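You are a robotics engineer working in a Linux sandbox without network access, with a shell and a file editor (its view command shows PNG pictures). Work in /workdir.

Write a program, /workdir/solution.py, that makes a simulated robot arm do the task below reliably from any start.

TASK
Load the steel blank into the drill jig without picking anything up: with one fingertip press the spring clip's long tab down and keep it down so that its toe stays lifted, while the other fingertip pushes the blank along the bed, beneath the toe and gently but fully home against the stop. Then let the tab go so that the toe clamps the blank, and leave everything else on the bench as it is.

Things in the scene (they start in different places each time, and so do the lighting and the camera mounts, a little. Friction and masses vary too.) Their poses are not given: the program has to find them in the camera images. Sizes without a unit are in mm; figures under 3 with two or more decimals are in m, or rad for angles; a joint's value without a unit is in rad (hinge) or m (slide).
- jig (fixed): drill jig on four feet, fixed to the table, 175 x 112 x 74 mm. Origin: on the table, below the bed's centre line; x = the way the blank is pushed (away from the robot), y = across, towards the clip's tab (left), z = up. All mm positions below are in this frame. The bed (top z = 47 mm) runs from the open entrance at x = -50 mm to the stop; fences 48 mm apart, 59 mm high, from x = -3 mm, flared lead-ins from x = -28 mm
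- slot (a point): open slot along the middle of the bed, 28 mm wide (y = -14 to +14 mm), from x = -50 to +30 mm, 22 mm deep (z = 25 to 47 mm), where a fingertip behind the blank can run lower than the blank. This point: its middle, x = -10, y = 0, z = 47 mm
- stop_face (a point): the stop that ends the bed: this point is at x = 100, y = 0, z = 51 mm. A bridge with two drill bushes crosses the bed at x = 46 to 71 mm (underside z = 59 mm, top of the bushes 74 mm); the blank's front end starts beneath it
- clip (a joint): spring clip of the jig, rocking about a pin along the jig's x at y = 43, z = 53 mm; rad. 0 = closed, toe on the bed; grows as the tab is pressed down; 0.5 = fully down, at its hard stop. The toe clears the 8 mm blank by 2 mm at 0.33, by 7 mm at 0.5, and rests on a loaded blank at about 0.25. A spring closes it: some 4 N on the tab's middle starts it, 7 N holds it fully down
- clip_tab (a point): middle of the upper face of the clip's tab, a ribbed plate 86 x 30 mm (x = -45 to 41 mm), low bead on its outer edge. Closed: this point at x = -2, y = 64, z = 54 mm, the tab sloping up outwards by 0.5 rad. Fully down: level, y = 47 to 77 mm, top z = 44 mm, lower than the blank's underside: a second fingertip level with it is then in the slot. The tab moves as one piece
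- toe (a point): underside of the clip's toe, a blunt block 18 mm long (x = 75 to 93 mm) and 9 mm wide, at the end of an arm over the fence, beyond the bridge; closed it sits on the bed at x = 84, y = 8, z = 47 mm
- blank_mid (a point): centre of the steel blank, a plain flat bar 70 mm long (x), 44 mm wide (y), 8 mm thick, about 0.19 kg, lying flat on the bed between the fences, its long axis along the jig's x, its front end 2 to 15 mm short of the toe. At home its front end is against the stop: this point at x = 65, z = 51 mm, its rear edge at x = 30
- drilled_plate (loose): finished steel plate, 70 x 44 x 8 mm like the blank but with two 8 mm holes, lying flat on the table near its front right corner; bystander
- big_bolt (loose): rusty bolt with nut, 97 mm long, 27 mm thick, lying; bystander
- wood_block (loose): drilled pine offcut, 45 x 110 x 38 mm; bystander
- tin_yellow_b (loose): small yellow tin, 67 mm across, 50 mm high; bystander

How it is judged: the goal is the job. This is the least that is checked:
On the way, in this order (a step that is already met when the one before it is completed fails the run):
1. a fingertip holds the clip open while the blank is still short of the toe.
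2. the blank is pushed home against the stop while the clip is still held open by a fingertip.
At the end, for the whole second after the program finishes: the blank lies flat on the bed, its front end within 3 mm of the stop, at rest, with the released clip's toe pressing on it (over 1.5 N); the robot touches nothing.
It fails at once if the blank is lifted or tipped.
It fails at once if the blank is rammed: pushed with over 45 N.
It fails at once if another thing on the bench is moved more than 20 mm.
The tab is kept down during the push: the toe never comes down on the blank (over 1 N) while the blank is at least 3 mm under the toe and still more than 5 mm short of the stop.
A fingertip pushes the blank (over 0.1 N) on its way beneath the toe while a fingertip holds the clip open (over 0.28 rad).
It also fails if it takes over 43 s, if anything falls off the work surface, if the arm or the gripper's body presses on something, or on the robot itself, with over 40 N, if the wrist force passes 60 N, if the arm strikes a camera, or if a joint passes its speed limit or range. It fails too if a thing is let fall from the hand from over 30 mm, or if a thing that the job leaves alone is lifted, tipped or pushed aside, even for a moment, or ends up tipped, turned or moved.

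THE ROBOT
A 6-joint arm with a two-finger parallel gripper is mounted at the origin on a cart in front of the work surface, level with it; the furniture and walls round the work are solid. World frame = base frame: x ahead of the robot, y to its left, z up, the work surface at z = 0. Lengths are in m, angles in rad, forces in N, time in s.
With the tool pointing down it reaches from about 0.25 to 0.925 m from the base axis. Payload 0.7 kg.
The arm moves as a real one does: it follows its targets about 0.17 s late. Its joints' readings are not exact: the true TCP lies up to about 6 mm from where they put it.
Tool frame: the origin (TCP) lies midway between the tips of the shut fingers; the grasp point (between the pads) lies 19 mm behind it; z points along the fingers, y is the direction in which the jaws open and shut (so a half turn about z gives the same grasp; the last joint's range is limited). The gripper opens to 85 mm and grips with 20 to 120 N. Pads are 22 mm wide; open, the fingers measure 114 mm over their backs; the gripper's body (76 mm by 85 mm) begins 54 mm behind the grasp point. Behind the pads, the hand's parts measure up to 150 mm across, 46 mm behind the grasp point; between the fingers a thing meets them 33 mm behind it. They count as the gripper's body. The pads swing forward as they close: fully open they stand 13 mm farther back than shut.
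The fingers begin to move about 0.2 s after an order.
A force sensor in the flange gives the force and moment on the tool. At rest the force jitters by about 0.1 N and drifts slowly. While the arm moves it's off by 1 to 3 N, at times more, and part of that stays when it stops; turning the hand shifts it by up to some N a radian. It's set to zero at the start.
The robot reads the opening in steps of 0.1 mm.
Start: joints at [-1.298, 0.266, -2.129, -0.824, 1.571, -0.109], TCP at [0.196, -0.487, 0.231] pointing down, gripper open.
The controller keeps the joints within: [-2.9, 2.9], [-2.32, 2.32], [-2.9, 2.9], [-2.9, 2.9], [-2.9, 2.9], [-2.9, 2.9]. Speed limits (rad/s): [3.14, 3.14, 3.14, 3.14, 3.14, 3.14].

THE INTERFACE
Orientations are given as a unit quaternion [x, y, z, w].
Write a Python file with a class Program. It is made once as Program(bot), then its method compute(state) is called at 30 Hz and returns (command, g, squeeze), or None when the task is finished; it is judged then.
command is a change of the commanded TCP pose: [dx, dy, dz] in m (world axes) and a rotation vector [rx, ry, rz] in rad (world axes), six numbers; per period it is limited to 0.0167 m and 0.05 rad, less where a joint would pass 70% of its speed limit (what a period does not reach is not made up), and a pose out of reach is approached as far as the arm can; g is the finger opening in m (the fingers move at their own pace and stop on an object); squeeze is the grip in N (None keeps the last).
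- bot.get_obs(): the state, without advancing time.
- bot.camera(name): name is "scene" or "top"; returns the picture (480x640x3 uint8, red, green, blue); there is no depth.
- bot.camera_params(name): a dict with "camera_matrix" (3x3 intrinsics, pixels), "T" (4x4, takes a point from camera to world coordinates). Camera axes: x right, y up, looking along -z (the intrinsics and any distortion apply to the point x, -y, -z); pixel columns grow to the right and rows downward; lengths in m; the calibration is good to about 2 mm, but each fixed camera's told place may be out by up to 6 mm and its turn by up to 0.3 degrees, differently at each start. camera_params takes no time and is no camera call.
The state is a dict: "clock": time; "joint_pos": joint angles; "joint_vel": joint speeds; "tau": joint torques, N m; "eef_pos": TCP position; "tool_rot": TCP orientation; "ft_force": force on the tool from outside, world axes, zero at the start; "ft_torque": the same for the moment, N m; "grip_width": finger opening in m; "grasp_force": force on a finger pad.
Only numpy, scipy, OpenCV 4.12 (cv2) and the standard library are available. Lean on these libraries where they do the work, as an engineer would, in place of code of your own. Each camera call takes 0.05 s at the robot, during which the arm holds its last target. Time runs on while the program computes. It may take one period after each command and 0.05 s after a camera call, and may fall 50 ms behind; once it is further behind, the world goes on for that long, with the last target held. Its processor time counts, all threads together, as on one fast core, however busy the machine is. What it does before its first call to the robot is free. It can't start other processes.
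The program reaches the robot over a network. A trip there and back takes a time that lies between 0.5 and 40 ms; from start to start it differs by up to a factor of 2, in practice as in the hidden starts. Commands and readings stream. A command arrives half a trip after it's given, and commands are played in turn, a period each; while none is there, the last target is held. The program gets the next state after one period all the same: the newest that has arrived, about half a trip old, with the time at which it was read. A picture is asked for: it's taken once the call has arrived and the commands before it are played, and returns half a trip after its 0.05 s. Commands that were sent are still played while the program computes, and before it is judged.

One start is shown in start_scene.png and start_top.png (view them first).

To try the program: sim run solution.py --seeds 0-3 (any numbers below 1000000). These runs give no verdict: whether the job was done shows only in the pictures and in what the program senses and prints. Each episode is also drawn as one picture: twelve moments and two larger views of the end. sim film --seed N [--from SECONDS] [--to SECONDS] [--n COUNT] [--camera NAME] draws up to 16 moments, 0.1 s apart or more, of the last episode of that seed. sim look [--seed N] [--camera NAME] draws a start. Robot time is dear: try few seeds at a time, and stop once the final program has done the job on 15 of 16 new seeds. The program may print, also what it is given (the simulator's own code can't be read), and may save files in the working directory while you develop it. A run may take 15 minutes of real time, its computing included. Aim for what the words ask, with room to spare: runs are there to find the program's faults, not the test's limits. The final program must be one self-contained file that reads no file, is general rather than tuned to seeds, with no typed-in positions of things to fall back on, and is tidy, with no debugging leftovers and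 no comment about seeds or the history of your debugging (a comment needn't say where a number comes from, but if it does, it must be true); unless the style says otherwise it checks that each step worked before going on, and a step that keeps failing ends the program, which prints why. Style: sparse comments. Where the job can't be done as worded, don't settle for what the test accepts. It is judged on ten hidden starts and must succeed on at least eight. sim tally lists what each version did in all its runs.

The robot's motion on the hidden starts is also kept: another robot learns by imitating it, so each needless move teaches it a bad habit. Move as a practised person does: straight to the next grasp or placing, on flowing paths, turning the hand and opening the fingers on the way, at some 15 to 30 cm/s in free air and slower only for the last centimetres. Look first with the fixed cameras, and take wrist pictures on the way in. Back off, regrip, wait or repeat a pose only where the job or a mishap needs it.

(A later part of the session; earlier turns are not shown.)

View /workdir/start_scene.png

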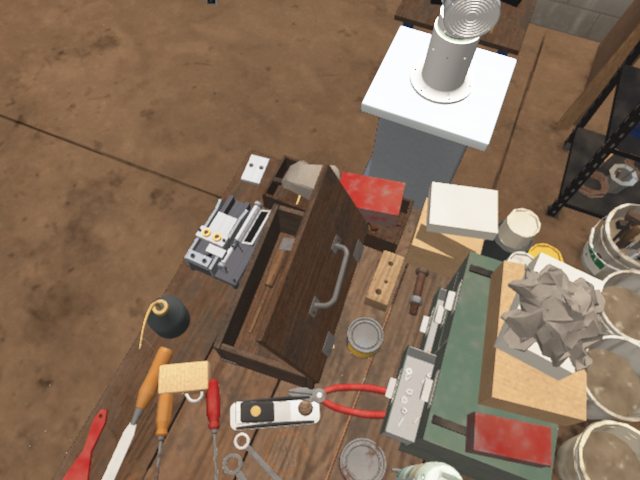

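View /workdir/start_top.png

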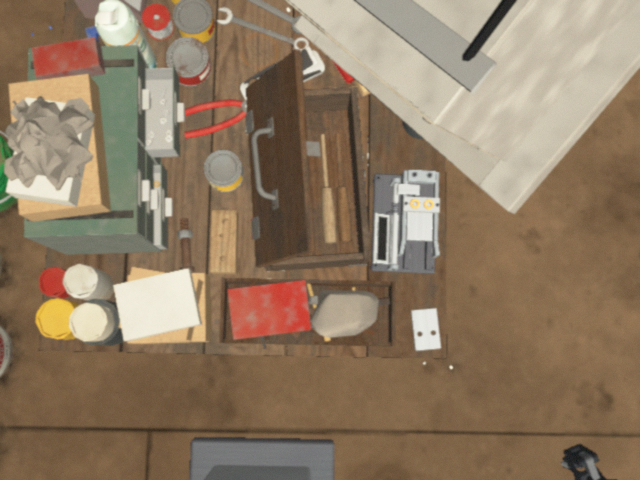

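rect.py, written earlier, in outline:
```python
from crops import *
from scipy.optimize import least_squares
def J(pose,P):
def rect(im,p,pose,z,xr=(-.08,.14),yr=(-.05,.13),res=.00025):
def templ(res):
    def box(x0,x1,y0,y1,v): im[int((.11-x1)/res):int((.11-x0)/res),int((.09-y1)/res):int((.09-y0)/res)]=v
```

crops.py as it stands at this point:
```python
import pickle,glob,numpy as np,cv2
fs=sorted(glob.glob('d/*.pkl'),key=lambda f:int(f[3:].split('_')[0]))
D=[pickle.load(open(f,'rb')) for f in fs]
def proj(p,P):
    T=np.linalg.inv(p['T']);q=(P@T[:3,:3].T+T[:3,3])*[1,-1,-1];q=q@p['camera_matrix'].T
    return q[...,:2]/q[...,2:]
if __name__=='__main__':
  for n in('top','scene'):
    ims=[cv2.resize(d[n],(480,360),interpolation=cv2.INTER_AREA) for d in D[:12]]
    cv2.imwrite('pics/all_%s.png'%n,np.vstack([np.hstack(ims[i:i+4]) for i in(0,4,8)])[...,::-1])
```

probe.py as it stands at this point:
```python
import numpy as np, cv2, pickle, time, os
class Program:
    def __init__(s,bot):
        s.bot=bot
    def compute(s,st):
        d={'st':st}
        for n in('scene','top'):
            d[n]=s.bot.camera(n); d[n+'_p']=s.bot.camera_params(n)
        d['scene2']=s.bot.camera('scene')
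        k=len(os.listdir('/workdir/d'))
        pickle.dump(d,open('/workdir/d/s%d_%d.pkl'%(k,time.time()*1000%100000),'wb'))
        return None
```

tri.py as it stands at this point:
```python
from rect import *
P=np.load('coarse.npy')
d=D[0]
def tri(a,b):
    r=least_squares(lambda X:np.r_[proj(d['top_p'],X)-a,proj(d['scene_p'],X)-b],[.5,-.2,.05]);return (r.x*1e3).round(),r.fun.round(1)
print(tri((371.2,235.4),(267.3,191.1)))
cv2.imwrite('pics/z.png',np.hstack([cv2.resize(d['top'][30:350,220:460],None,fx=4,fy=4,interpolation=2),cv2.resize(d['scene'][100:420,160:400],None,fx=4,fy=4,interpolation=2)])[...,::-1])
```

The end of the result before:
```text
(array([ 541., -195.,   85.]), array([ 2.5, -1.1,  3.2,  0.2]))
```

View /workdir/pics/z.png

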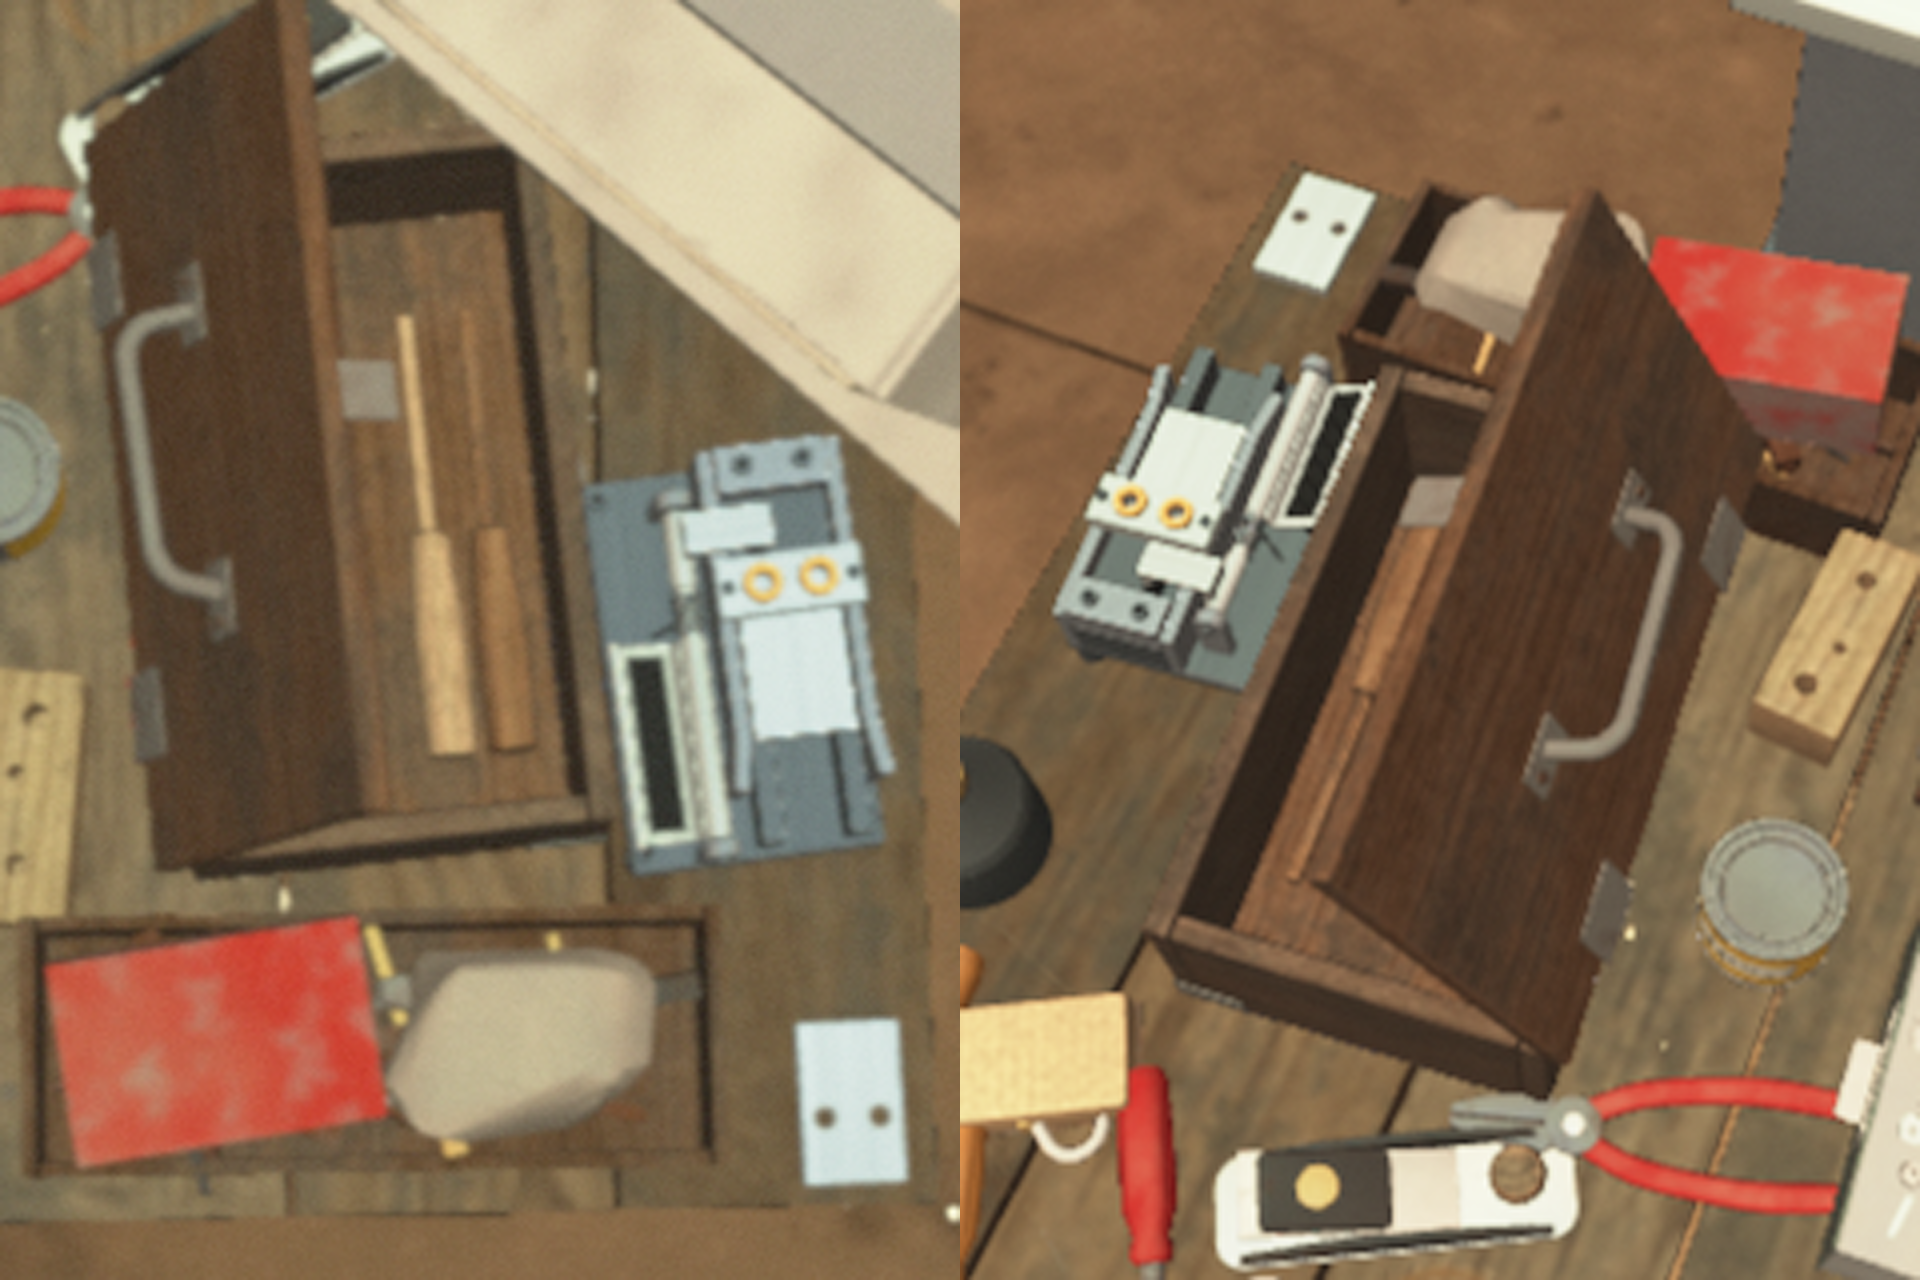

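```bash
cd /workdir; mkdir -p h; cat > probe2.py <<'E'
import numpy as np, cv2, pickle, time, os
from scipy.spatial.transform import Rotation as Ro
E
python3 - <<'E'
import re
a=open('crops.py').read();b=open('rect.py').read()
s=a[a.index('def proj'):a.index('if __name')]+b[b.index('def J'):b.index('if __name')]
open('probe2.py','a').write(s+'''
class Program:
    def __init__(s,bot):
        s.bot=bot;s.g=s.run()
    def compute(s,st):
        s.st=st;return next(s.g,None)
    def snap(s):
        d={'st':s.bot.get_obs()}
        for n in('scene','top'):
            d[n]=s.bot.camera(n); d[n+'_p']=s.bot.camera_params(n)
        s.log.append(d);return d
    def go(s,p,R,T):
        n=int(T*30);dp=p-s.p;dr=(R*s.R.inv()).as_rotvec();u=np.linspace(0,1,n+1)
        for k in np.diff(u**3*(10-15*u+6*u*u)): yield np.r_[dp*k,dr*k],.054,20
        s.p,s.R=p,R
        for k in range(15):
            yield np.zeros(6),.054,20
        print(s.st['eef_pos']-p,s.st['grip_width'],s.st['ft_force'],s.st['joint_pos'])
    def run(s):
        s.log=[];d=s.snap();s.p=s.st['eef_pos'];s.R=Ro.from_quat(s.st['tool_rot'])
        pose=np.mean([coarse(d,n)[1] for n in('top','scene')],0)
        R=Ro.from_euler('z',pose[2])*Ro.from_euler('x',np.pi)
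        for q,T in(((-.1,-.03,.16),2.2),((-.032,.031,.11),1),((-.032,.031,.085),.6),((-.032,.031,.075),.5)):
            yield from s.go(J(pose,q),R,T);s.snap()
        pickle.dump((pose,s.log),open('/workdir/h/%d.pkl'%(pose[0]*1e4),'wb'))
''')
E
sim run probe2.py --seeds 0-1
cat > hv.py <<'E'
from rect import *
for i,f in enumerate(sorted(glob.glob('h/*.pkl'))):
  pose,L=pickle.load(open(f,'rb'));rows=[]
  for n in('top','scene'):
    r=[]
    for d in L[1:]:
      c=proj(d[n+'_p'],d['st']['eef_pos']).astype(int)
      r.append(cv2.resize(d[n][c[1]-70:c[1]+50,c[0]-50:c[0]+50],None,fx=5,fy=5,interpolation=cv2.INTER_CUBIC))
    rows.append(np.hstack(r))
  cv2.imwrite('pics/z%d.png'%i,np.vstack(rows)[...,::-1])
E
python3 hv.py; ls pics
```

View /workdir/pics/z0.png

```text
seed 0: ran (8.41 s, 0.28 s of it while the program computed)
  peaks (forces smoothed over 0.04 s; joint_speed as a share of its limit): {'wrist_N': 0.55, 'joint_speed': 0.17}
  printed:
    [ 2.89206240e-05 -4.53366449e-04  6.16535485e-04] 0.05399999999999999 [-8.68467591 -3.45354343 -0.25542031] [-0.67759335  0.51108165 -2.01366877 -0.95554719  1.5713981  -0.60752636]
    [ 1.95867075e-05 -5.11112915e-04  7.16956565e-04] 0.05399999999999999 [-9.06943259 -3.57022641 -0.13912683] [-0.53454486  0.65588479 -1.93859681 -1.02524638  1.57140864 -0.46431649]
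    [ 0.00027938 -0.00037505  0.00085301] 0.05399999999999999 [-8.50779976 -3.40534351  0.25910468] [-0.53414645  0.70650404 -1.94826317 -1.08589675  1.57140593 -0.46429972]
    [ 0.00013957 -0.00028553  0.0006167 ] 0.05399999999999999 [-8.67181439 -3.26915061  0.36704689] [-0.5341378   0.72754169 -1.95131302 -1.10949442  1.57140798 -0.46430204]
seed 1: ran (8.43 s, 0.3 s of it while the program computed)
  peaks (forces smoothed over 0.04 s; joint_speed as a share of its limit): {'wrist_N': 0.52, 'joint_speed': 0.17}
  printed:
    [ 8.92188132e-05 -5.11960834e-04  6.81910423e-04] 0.05399999999999999 [ 1.55057963  6.83166032 -0.20369607] [-0.68115173  0.49930633 -2.0387122  -0.96913639  1.57157197 -0.7681778 ]
    [ 2.81962264e-05 -5.28898385e-04  7.11415401e-04] 0.05399999999999999 [ 1.53652553  6.68221272 -0.09970727] [-0.52908089  0.62997177 -2.00591995 -1.06659567  1.57159672 -0.61592266]
    [ 0.00026298 -0.00035944  0.0007754 ] 0.05399999999999999 [1.77970419 6.76829299 0.14082716] [-0.52864113  0.68339678 -2.01592089 -1.13025219  1.57158961 -0.61589575]
    [ 0.0001548  -0.00029933  0.00063927] 0.05399999999999999 [1.9395142  7.01700818 0.47659502] [-0.5286462   0.70540212 -2.01901472 -1.15502782  1.57159151 -0.61590115]
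seed 0 drawn, picture: /workdir/pics/film_14_0.png
seed 1 drawn, picture: /workdir/pics/film_14_1.png
2 run
all_scene.png
all_top.png
film_14_0.png
film_14_1.png
look_1.png
z.png
z0.png
z1.png
```

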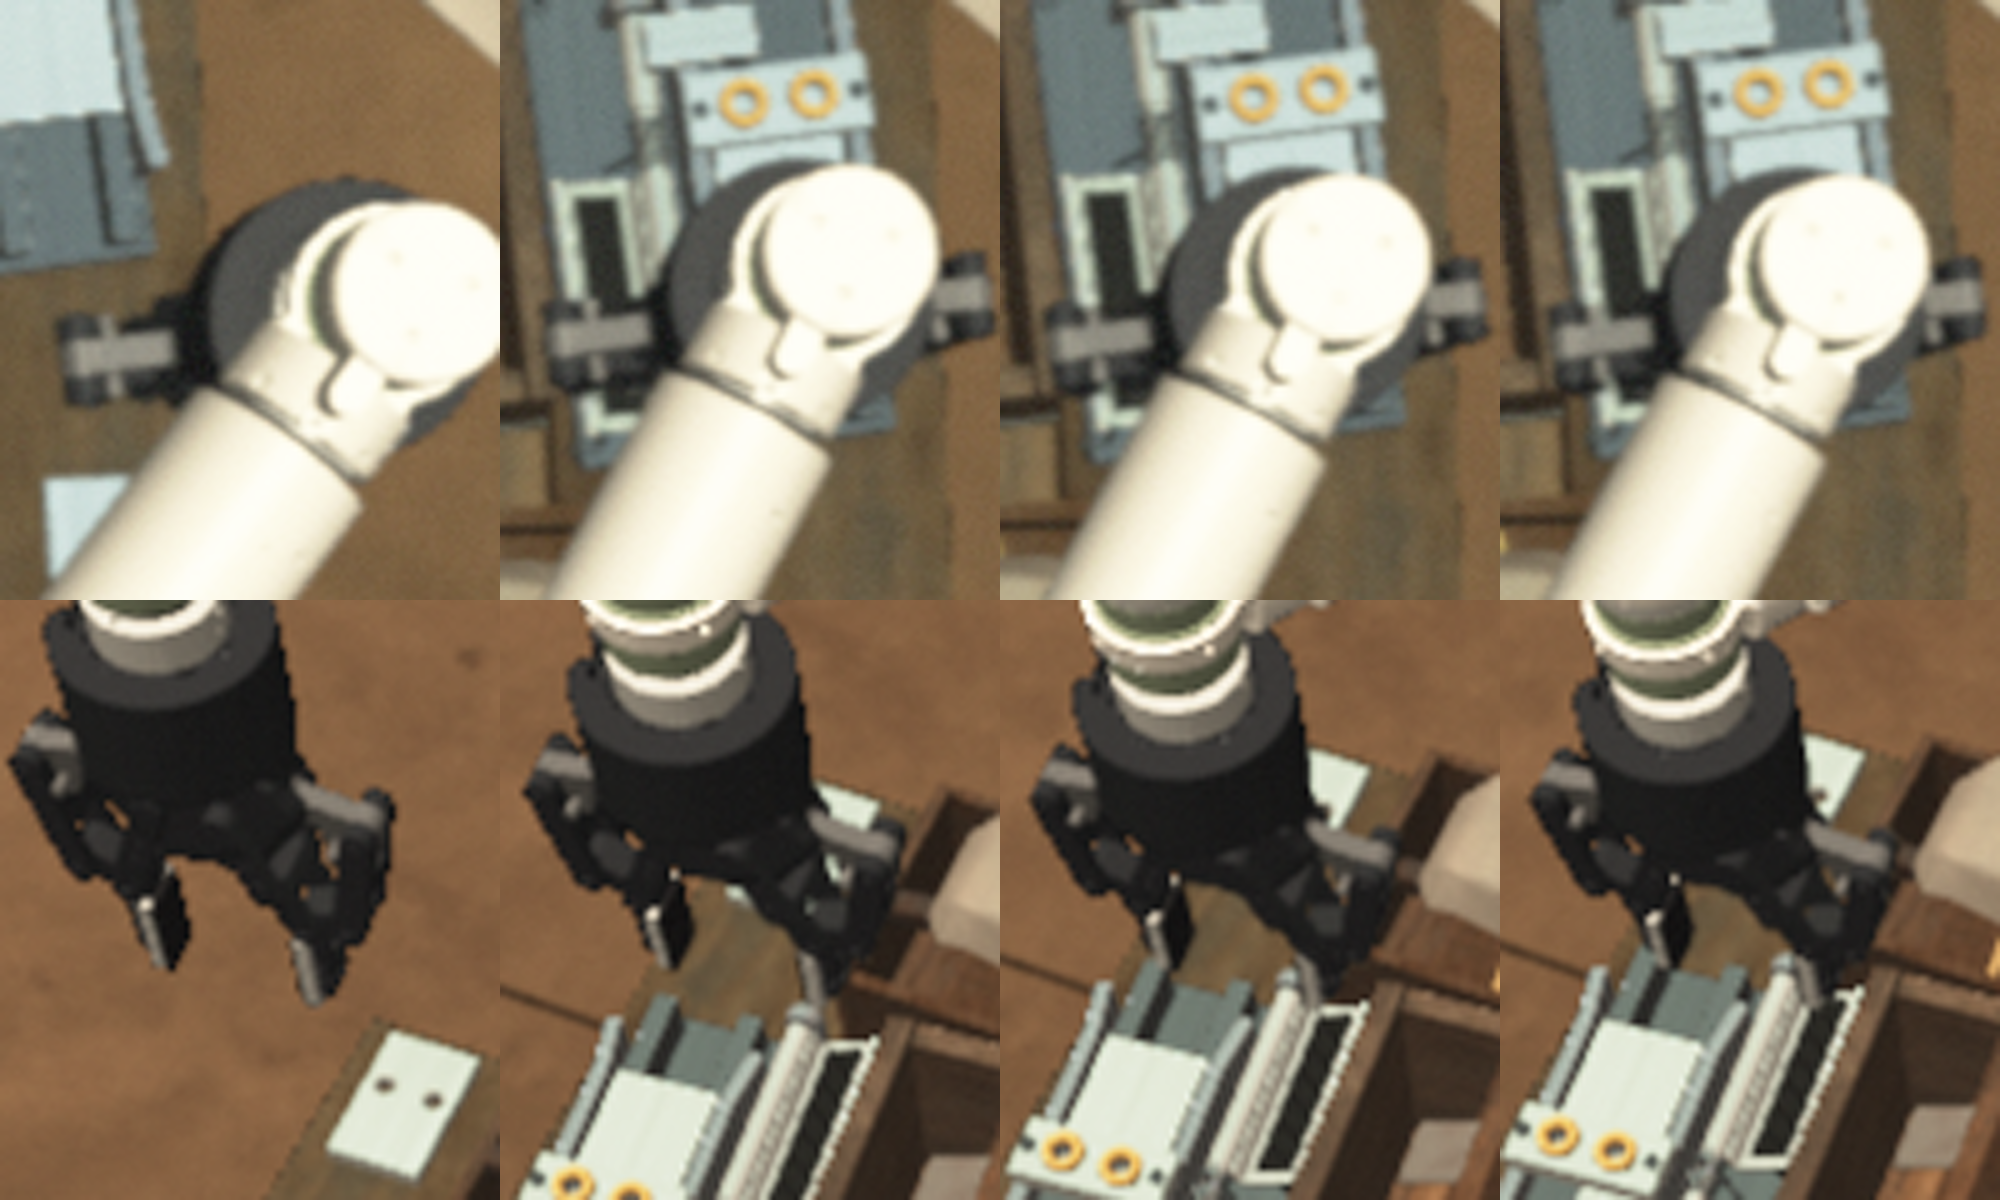

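```bash
cd /workdir; cat > hand.py <<'E'
from rect import *
from scipy.spatial.transform import Rotation as Ro
import itertools
def parts(q):
    out=[]
    def prism(hx,yz): 
        for s in(1,-1): out.append(np.array([(x,s*y,-h) for x in(-hx,hx) for y,h in yz])*1e-3)
    prism(11,[(27,4),(34,4),(27,41),(35,41)])
    prism(q[0],[(33,q[1]),(q[2],q[1]),(58,52),(30,52)])
    prism(q[3],[(29,47),(40,47),(20,102),(8,102)])
    prism(q[4],[(46,52),(q[5],52),(q[6],104),(55,104)])
    prism(q[7],[(0,100),(q[6],96),(q[6],108),(0,114)])
    prism(q[8],[(0,q[9]),(q[10],q[9]),(q[10],140),(0,140)])
    a=np.linspace(0,6.283,24)
    out.append(np.array([(q[11]*np.cos(t),q[11]*np.sin(t),-h) for t in a for h in(q[12],q[13])])*1e-3)
    return out
q0=np.array([8,20,40,18,12,58,68,7,28,90,38,43,125,180.])
def fg(d,bg):
    return np.abs(d['scene'].astype(np.float32)-bg).max(2)
if __name__=='__main__':
  rows=[]
  for i,f in enumerate(sorted(glob.glob('h/*.pkl'))):
    pose,L=pickle.load(open(f,'rb'));r=[]
    for d in L[1:3]:
      c=proj(d['scene_p'],d['st']['eef_pos']).astype(int);o=c-[50,85]
      F=fg(d,L[0]['scene']);F=np.clip(F*6,0,255).astype(np.uint8)
      for im in (cv2.cvtColor(F,8),(255*(d['scene']/255)**.5).astype(np.uint8)):
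       im=cv2.resize(im[o[1]:o[1]+105,o[0]:o[0]+72],None,fx=7,fy=7,interpolation=2)
       for P in parts(q0):
        uv=(proj(d['scene_p'],Ro.from_quat(d['st']['tool_rot']).apply(P)+d['st']['eef_pos'])-o+.5)*7-.5
        cv2.polylines(im,[cv2.convexHull(uv.astype(np.int32))],True,(255,0,0))
       r.append(im)
    rows.append(np.hstack(r))
  cv2.imwrite('pics/z.png',np.vstack(rows)[...,::-1])
E
python3 hand.py
```

View /workdir/pics/z.png

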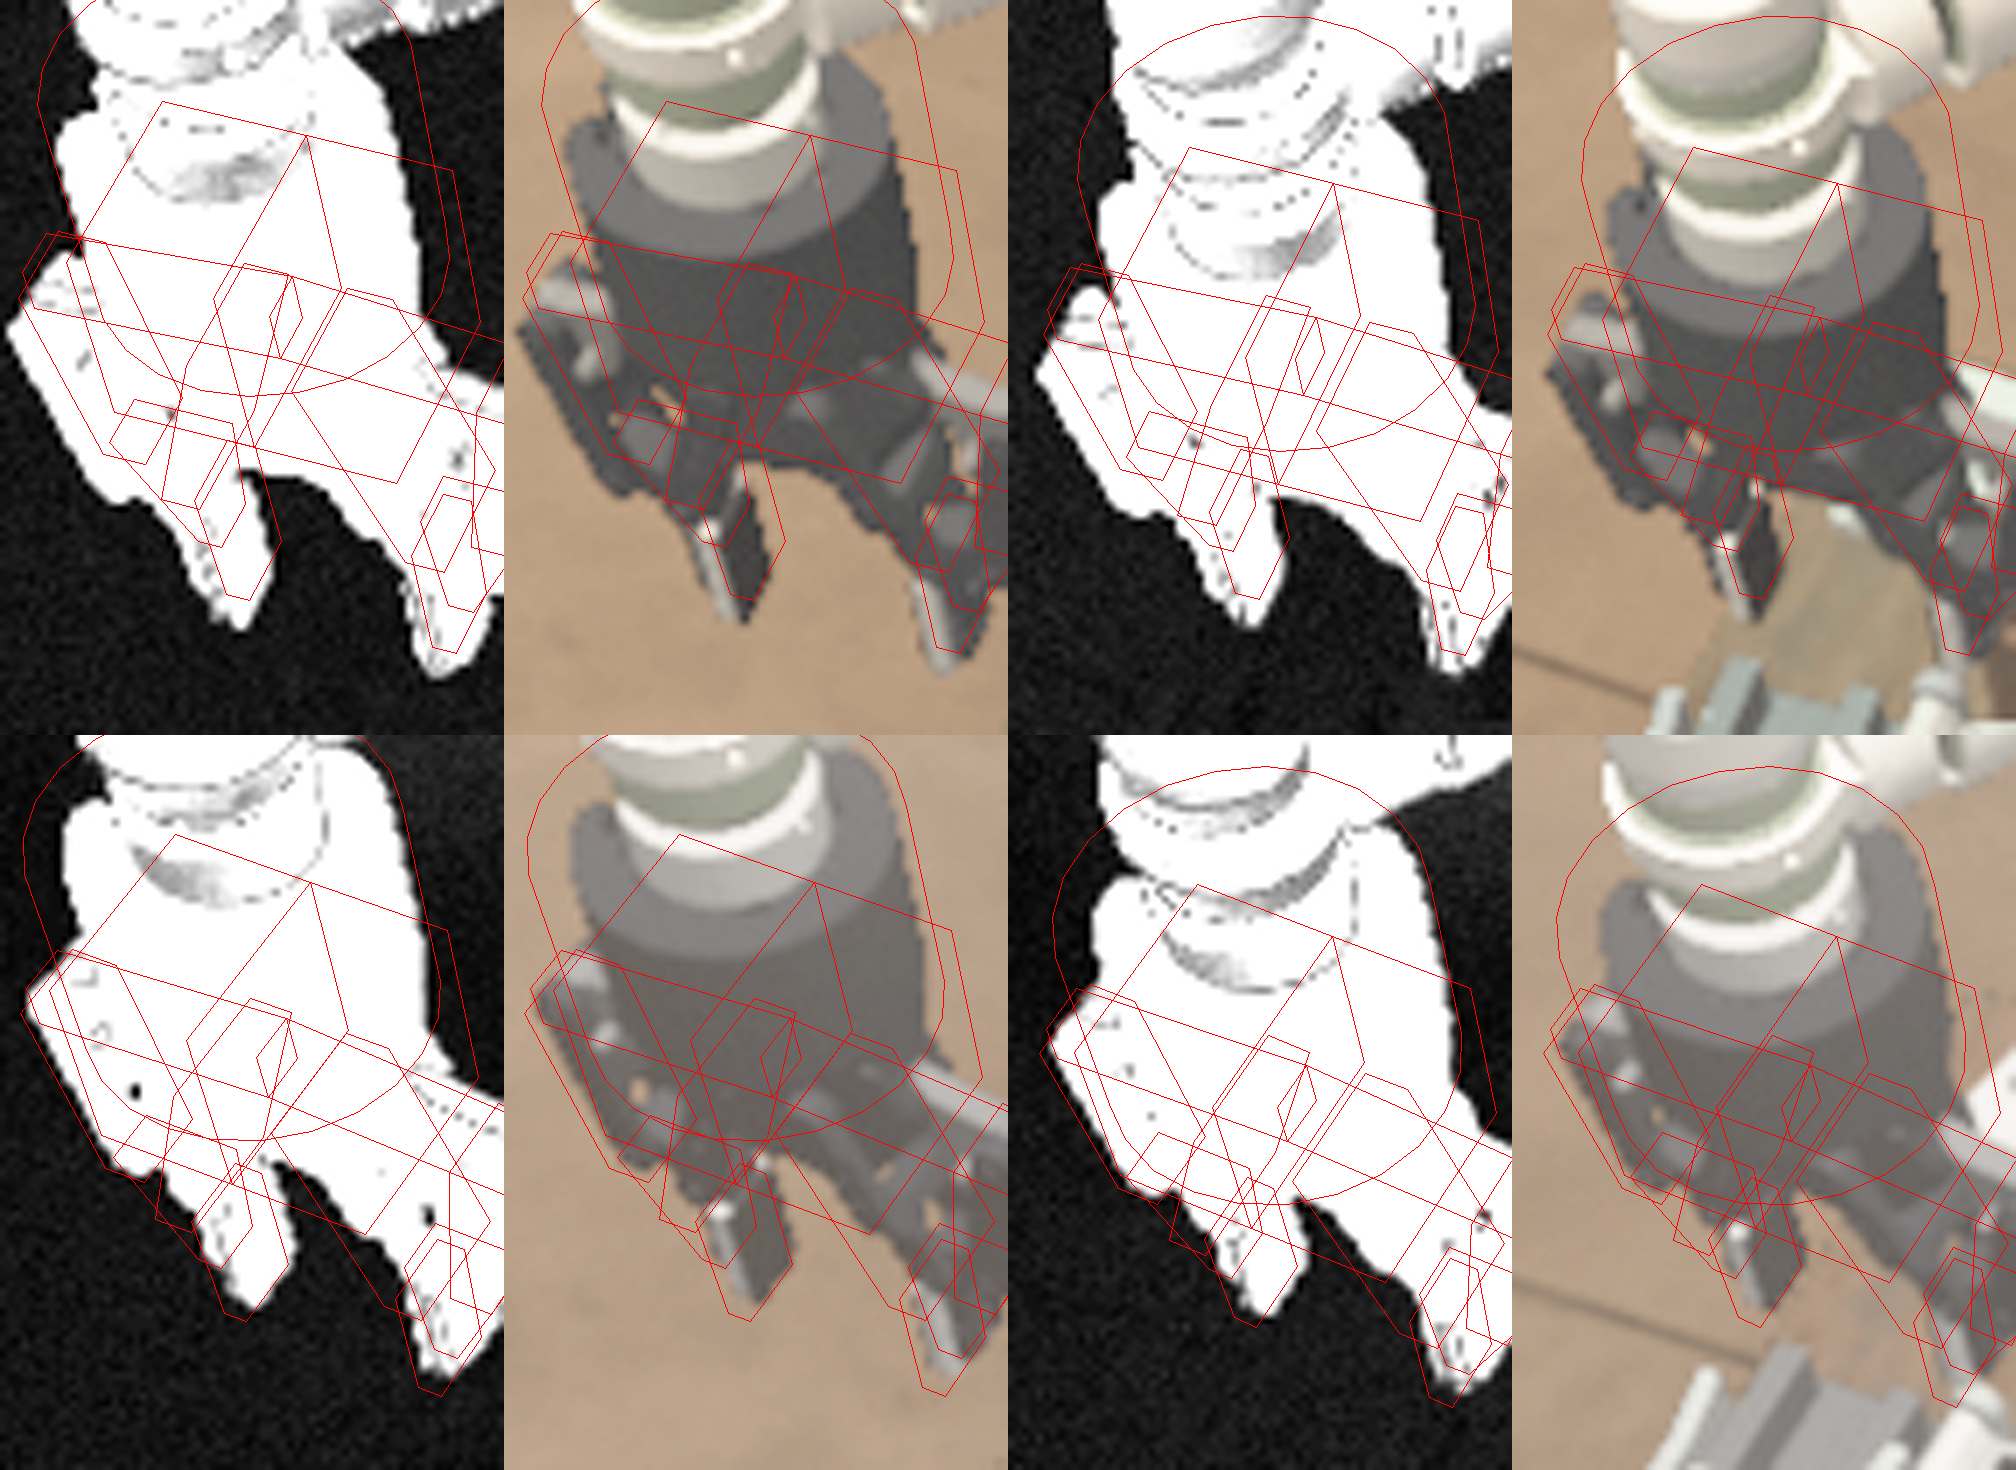

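```bash
cd /workdir; cat > hfit.py <<'E'
from hand import *
from scipy.optimize import minimize
S=4
data=[]
for i,f in enumerate(sorted(glob.glob('h/*.pkl'))):
    pose,L=pickle.load(open(f,'rb'));bg=L[0]['scene'].astype(np.float32)
    for d in L[1:4]:
      c=proj(d['scene_p'],d['st']['eef_pos']).astype(int);o=c-[55,55]
      con=np.maximum(bg.max(2)-np.percentile(d['scene'][o[1]:o[1]+75,o[0]:o[0]+95].max(2),8),25)
      a=np.clip(fg(d,bg)/con,0,1);a=np.clip((a-.35)*4,-1,1)[o[1]:o[1]+75,o[0]:o[0]+95]
      data.append((i,d,o,cv2.resize(a,None,fx=S,fy=S)))
def sil(q,off,d,o,sh):
    m=np.zeros(sh,np.uint8);R=Ro.from_quat(d['st']['tool_rot']).as_matrix()
    for P in parts(q):
        uv=(proj(d['scene_p'],P@R.T+d['st']['eef_pos']+np.r_[off,0]*1e-3)-o+.5)*S-.5
        cv2.fillConvexPoly(m,cv2.convexHull((uv*16).astype(np.int32)),255,cv2.LINE_8,4)
    return m
def cost(v): return -sum((sil(v[4:],v[2*i:2*i+2],d,o,a.shape)*a).sum()/255 for i,d,o,a in data)
v=np.r_[5,-3,-3,0,q0];v[4+11]=38;v[4+10]=30;v[4+8]=20
c=cost(v)
for st in(2,2,1,1,1,.5,.5,.5,.25):
  for k in range(len(v)):
    for sg in(1,-1):
      while 1:
        w=v.copy();w[k]+=sg*st;cw=cost(w)
        if cw<c-1:v,c=w,cw
        else:break
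print(v,c)
ims=[]
for i,d,o,a in data:
    m=sil(v[4:],v[2*i:2*i+2],d,o,a.shape);im=cv2.cvtColor((a*100+128).astype(np.uint8),8)
    cv2.drawContours(im,cv2.findContours(m,1,1)[0],-1,(0,0,255));ims.append(im)
cv2.imwrite('pics/z.png',cv2.resize(np.vstack([np.hstack(ims[:3]),np.hstack(ims[3:])]),None,fx=1.6,fy=1.6))
E
python3 hfit.py
```

View /workdir/pics/z.png

```text
[  9.     3.    -5.     1.     4.    12.25  38.75  16.    14.    57.75
  66.75   3.    18.25  85.    31.25  37.75 136.5  170.5 ] -235363.5002227873
```

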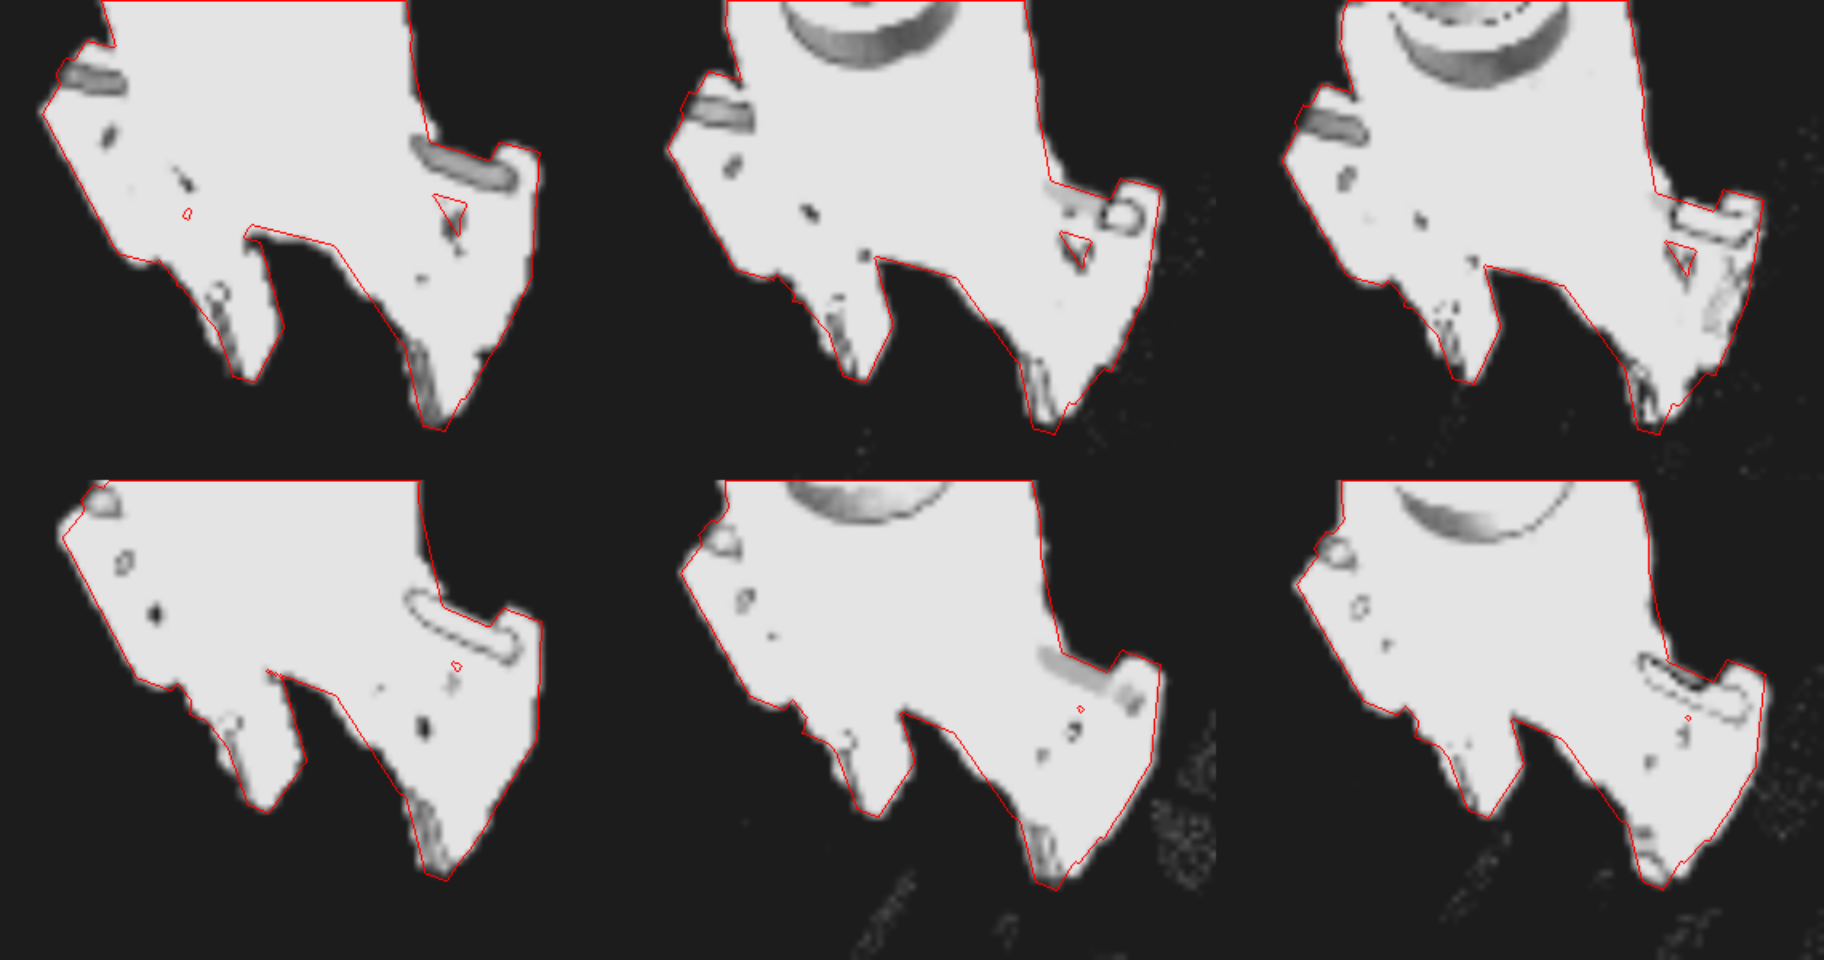

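```bash
cd /workdir; cat > vision.txt <<'E'
"""Load the blank into the drill jig: one fingertip holds the clip's tab down, the other pushes.

The jig and the hand are both measured with the scene camera, so its calibration error and
most of the arm's cancel. The tab's height and the stop are found by touch.
"""
from collections import deque

import cv2
import numpy as np
from scipy.interpolate import BPoly
from scipy.ndimage import gaussian_filter1d
from scipy.spatial.transform import Rotation

MM = 1e-3
DT = 1 / 30
UP = np.array([0.0, 0.0, 1.0])

# Jig frame, mm.
PAD_HALF = 11
FINGER_MID_Y = 31       # one finger on the slot's middle, the other on the tab's
TAB_DOWN_Z = 44
BLANK_TOP_Z = 55
REAR_HOME_X = 30
MATCH_Z = 57            # plane onto which pictures and the model are projected

OPENING = 54 * MM
TIP_SETBACK = 4         # the tips' distance behind the TCP at this opening, mm
SQUEEZE = 60


class Failure(Exception):
    pass


class Frame:
    """A level frame on the table, with coordinates in mm."""

    def __init__(self, origin, yaw):
        self.origin, self.yaw = np.asarray(origin, float), yaw
        self.axes = Rotation.from_euler("z", yaw).as_matrix()

    def world(self, points):
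        return np.asarray(points) * MM @ self.axes.T + self.origin

    def local(self, points):
        return (points - self.origin) @ self.axes / MM


class Camera:
    def __init__(self, params):
        T = np.asarray(params["T"])
        self.centre = T[:3, 3]
        self.matrix = params["camera_matrix"] @ np.diag([1, -1, -1]) @ T[:3, :3].T

    def project(self, points):
        q = (points - self.centre) @ self.matrix.T
        return q[..., :2] / q[..., 2:]

    def along_ray(self, points, z):
        ray = points - self.centre
        return self.centre + ray * (z - self.centre[2]) / ray[..., 2:]

    def rectify(self, image, frame, corner, size, step):
        """View of a level plane: columns run along the frame's x from corner, rows along its y."""
        to_image = self.matrix @ np.column_stack(
            [frame.axes[:, :2] * step * MM, frame.world(corner) - self.centre])
        return cv2.warpPerspective(image, to_image, tuple(int(s / step) for s in size),
                                   flags=cv2.INTER_LINEAR | cv2.WARP_INVERSE_MAP)


def fill_hull(canvas, pixels, value):
    cv2.fillConvexPoly(canvas, cv2.convexHull(np.int32(np.round(pixels * 16))), value, shift=4)


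def rectangle(x0, x1, y0, y1, z0, z1=None):
    return np.array([(x, y, z) for x in (x0, x1)
                     for y, z in ((y0, z0), (y1, z0 if z1 is None else z1))], float)


def disc(x, y, z, radius):
    a = np.linspace(0, 2 * np.pi, 20, endpoint=False)
    return np.column_stack([x + radius * np.cos(a), y + radius * np.sin(a), np.full_like(a, z)])


def jig_faces(rear):
    """The jig's faces and their brightness, in painting order."""
    def block(top, depth, shade):
        return [(np.vstack([top, top - depth * UP]), 0.3), (top, shade)]

    def fence(side):
        lead_in = np.array([(-3, 24, 59), (-3, 30, 59), (-28, 28, 59), (-28, 34, 59)])
        return (block(lead_in * (1, side, 1), 12, 0.75)
                + block(rectangle(-3, 120, 24 * side, 30 * side, 59), 12, 0.75))

    return (fence(-1) + [(rectangle(rear, rear + 70, -22, 22, BLANK_TOP_Z), 1.0)]
            + block(rectangle(100, 120, -24, 24, 59), 12, 0.75) + fence(1)
            + [(rectangle(-45, 41, 38, 50, 57, 52), 0.95),
               (rectangle(-45, 41, 50, 77, 46.5, 62), 0.95),
               (rectangle(-40, 36, 57, 71, 50.5, 58.2), 0.12),
               (rectangle(60, 93, 38, 48, 56), 0.95)]
            + block(rectangle(46, 71, -31, 31, 67), 8, 1.0)
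            + [(disc(58.5, y, 74, r), shade) for y in (-12, 12) for r, shade in ((8, 0.8), (4, 0.5))]
            + [(rectangle(75, 93, 3, 40, 63, 70), 1.0)])


MODEL_CORNER = np.array([-56, -44, MATCH_Z])
MODEL_SIZE = (184, 128)


def draw_jig(camera, jig, rear, step):
    """The jig as Camera.rectify would show it."""
    fine = 0.5
    canvas = np.full([int(s / fine) for s in MODEL_SIZE[::-1]], 0.38, np.float32)
    for face, shade in jig_faces(rear):
        flat = jig.local(camera.along_ray(jig.world(face), MATCH_Z * MM))
        fill_hull(canvas, (flat - MODEL_CORNER)[:, :2] / fine, shade)
    skip = int(step / fine)
    return np.ascontiguousarray(cv2.GaussianBlur(canvas, None, 1.3 / fine)[::skip, ::skip])


def grey_of(image):
    return cv2.cvtColor(image, cv2.COLOR_RGB2GRAY).astype(np.float32) / 255


def find_rear_edge(camera, grey, jig):
    """Jig x of the blank's rear edge: the step from the dark slot to the bright steel."""
    x0, step = -22, 0.25
    strip = camera.rectify(grey, jig, (x0, -16, BLANK_TOP_Z), (62, 26), step)
    profile = np.median(strip, axis=0)
    i = np.argmax(gaussian_filter1d(profile, 1.5 / step, order=1))
    near = profile[max(i - 20, 0):i + 20]
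    return x0 + i * step if near[-1] > 1.3 * near[0] else None


def find_jig(camera, image):
    """Search the work surface for the jig, then refine. Returns its frame, or None."""
    grey = grey_of(image)
    step, corner, size = 3, np.array([250, -600, MATCH_Z]), (700, 1100)
    best = -1
    for yaw in np.radians(np.arange(-24, 25, 6)):
        table = Frame(np.zeros(3), yaw)
        view = camera.rectify(grey, table, corner, size, step)
        if best < 0:
            jig = Frame(table.world((corner + np.r_[size, 0] / 2) * (1, 1, 0)), yaw)
        model = draw_jig(camera, Frame(jig.origin, yaw), -3, step)
        _, score, _, at = cv2.minMaxLoc(cv2.matchTemplate(view, model, cv2.TM_CCOEFF_NORMED))
        if score > best:
            best, jig = score, Frame(table.world(corner + np.r_[at, 0] * step - MODEL_CORNER), yaw)

    for _ in range(2):
        rear = find_rear_edge(camera, grey, jig)
        model = draw_jig(camera, jig, -3 if rear is None else rear, 1)
        view = camera.rectify(grey, jig, MODEL_CORNER, MODEL_SIZE, 1)
        try:
            score, warp = cv2.findTransformECC(
                model, view, np.eye(2, 3, dtype=np.float32), cv2.MOTION_EUCLIDEAN,
                (cv2.TERM_CRITERIA_COUNT | cv2.TERM_CRITERIA_EPS, 20, 1e-4), None, 3)
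        except cv2.error:
            return None
        origin = warp @ np.r_[-MODEL_CORNER[:2], 1] + MODEL_CORNER[:2]
        jig = Frame(jig.world(np.r_[origin, 0]), jig.yaw + np.arctan2(warp[1, 0], warp[0, 0]))
    return jig if score > 0.7 else None


def hand_parts():
    """Convex parts of the gripper at OPENING, in the tool frame, mm."""
    links = [  # half width, outline as (distance from the axis, distance behind the TCP)
        (11, [(27, 4), (34, 4), (27, 41), (35, 41)]),
        (4, [(33, 12), (39, 12), (58, 52), (30, 52)]),
        (16, [(29, 47), (40, 47), (20, 102), (8, 102)]),
        (14, [(46, 52), (58, 52), (67, 104), (55, 104)]),
        (3, [(0, 100), (67, 96), (67, 108), (0, 114)]),
        (18, [(0, 85), (31, 85), (31, 140), (0, 140)])]
    parts = [np.array([(x, side * y, -back) for x in (-half, half) for y, back in outline])
             for half, outline in links for side in (-1, 1)]
    return parts + [np.vstack([disc(0, 0, -136, 38), disc(0, 0, -170, 38)])]


def find_hand(camera, image, background, state):
    """Level offset from the reported TCP to where the hand's outline is seen, or None."""
    zoom, reach = 3, 14
    tcp, tool = state["eef_pos"], Rotation.from_quat(state["tool_rot"])
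    parts = [camera.project(tcp + tool.apply(part * MM)) for part in hand_parts()]
    fingers = np.vstack(parts[:8])
    low = np.floor(fingers.min(axis=0)).astype(int) - 4
    high = np.ceil(fingers.max(axis=0)).astype(int) + 4
    if np.any(low < reach) or np.any(high + reach > image.shape[1::-1]):
        return None
    window = np.s_[low[1] - reach:high[1] + reach, low[0] - reach:high[0] + reach]
    now, before = np.float32(image[window]), np.float32(background[window])
    contrast = np.maximum(before.max(axis=2) - np.percentile(now.max(axis=2), 8), 25)
    covered = np.clip(2 * np.abs(now - before).max(axis=2) / contrast - 0.2, 0, 1)
    covered = cv2.resize(np.float32(covered), None, fx=zoom, fy=zoom)

    outline = np.zeros((high - low)[::-1] * zoom, np.float32)
    for part in parts:
        fill_hull(outline, (part - low + 0.5) * zoom - 0.5, 1.0)
    _, score, _, at = cv2.minMaxLoc(cv2.matchTemplate(covered, outline, cv2.TM_CCOEFF_NORMED))
    if score < 0.7:
        return None
    middle = tcp + tool.apply([0, 0, -50 * MM])
    pixel = camera.project(middle) + np.array(at) / zoom - reach
    ray = np.linalg.solve(camera.matrix, np.r_[pixel, 1])
    return camera.along_ray(camera.centre + ray, middle[2]) - middle

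E
cat > tv.py <<'E'
import crops,time,pickle,glob
exec(open('vision.txt').read().replace('    return jig if score','    print(round(best,2),round(score,3),end=" ");return jig if score').replace('    if score < 0.7','    print(round(score,2),end=" ")\n    if score < 0.7'))
cv2.setNumThreads(1)
ims=[];C=np.load('coarse.npy')
for d,cc in zip(crops.D,C):
    c=Camera(d['scene_p']);t=time.process_time();j=find_jig(c,d['scene']);t=time.process_time()-t
    g=grey_of(d['scene']);r=find_rear_edge(c,g,j)
    print((j.origin*1e3).round(1),np.degrees(j.yaw).round(2),r,round(t,3))
    ct=Camera(d['top_p']);jt=find_jig(ct,d['top'])
    if jt:print('   top',((jt.origin-j.origin)*1e3).round(1),np.degrees(jt.yaw-j.yaw).round(2),find_rear_edge(ct,grey_of(d['top']),jt))
    ims.append([c.rectify(g,j,MODEL_CORNER,MODEL_SIZE,.5),draw_jig(c,j,r,.5)])
m=np.mean(ims,0);o=np.dstack([m[0],m[0],m[1]])
cv2.imwrite('pics/z.png',cv2.resize(np.vstack([np.hstack([np.dstack([m[0]]*3),np.dstack([m[1]]*3)]),np.hstack([o,np.dstack([ims[0][0]]*3)])])*255,None,fx=2.5,fy=2.5))
for f in sorted(glob.glob('h/*.pkl')):
    pose,L=pickle.load(open(f,'rb'))
    for d in L[1:]:
        t=time.process_time();o=find_hand(Camera(d['scene_p']),d['scene'],L[0]['scene'],d['st']);print((o*1e3).round(1),time.process_time()-t)
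E
python3 tv.py
```

View /workdir/pics/z.png

```text
Traceback (most recent call last):
  File "/workdir/tv.py", line 7, in <module>
    g=grey_of(d['scene']);r=find_rear_edge(c,g,j)
                            ~~~~~~~~~~~~~~^^^^^^^
  File "<string>", line 128, in find_rear_edge
  File "<string>", line 66, in rectify
AttributeError: 'NoneType' object has no attribute 'axes'
```

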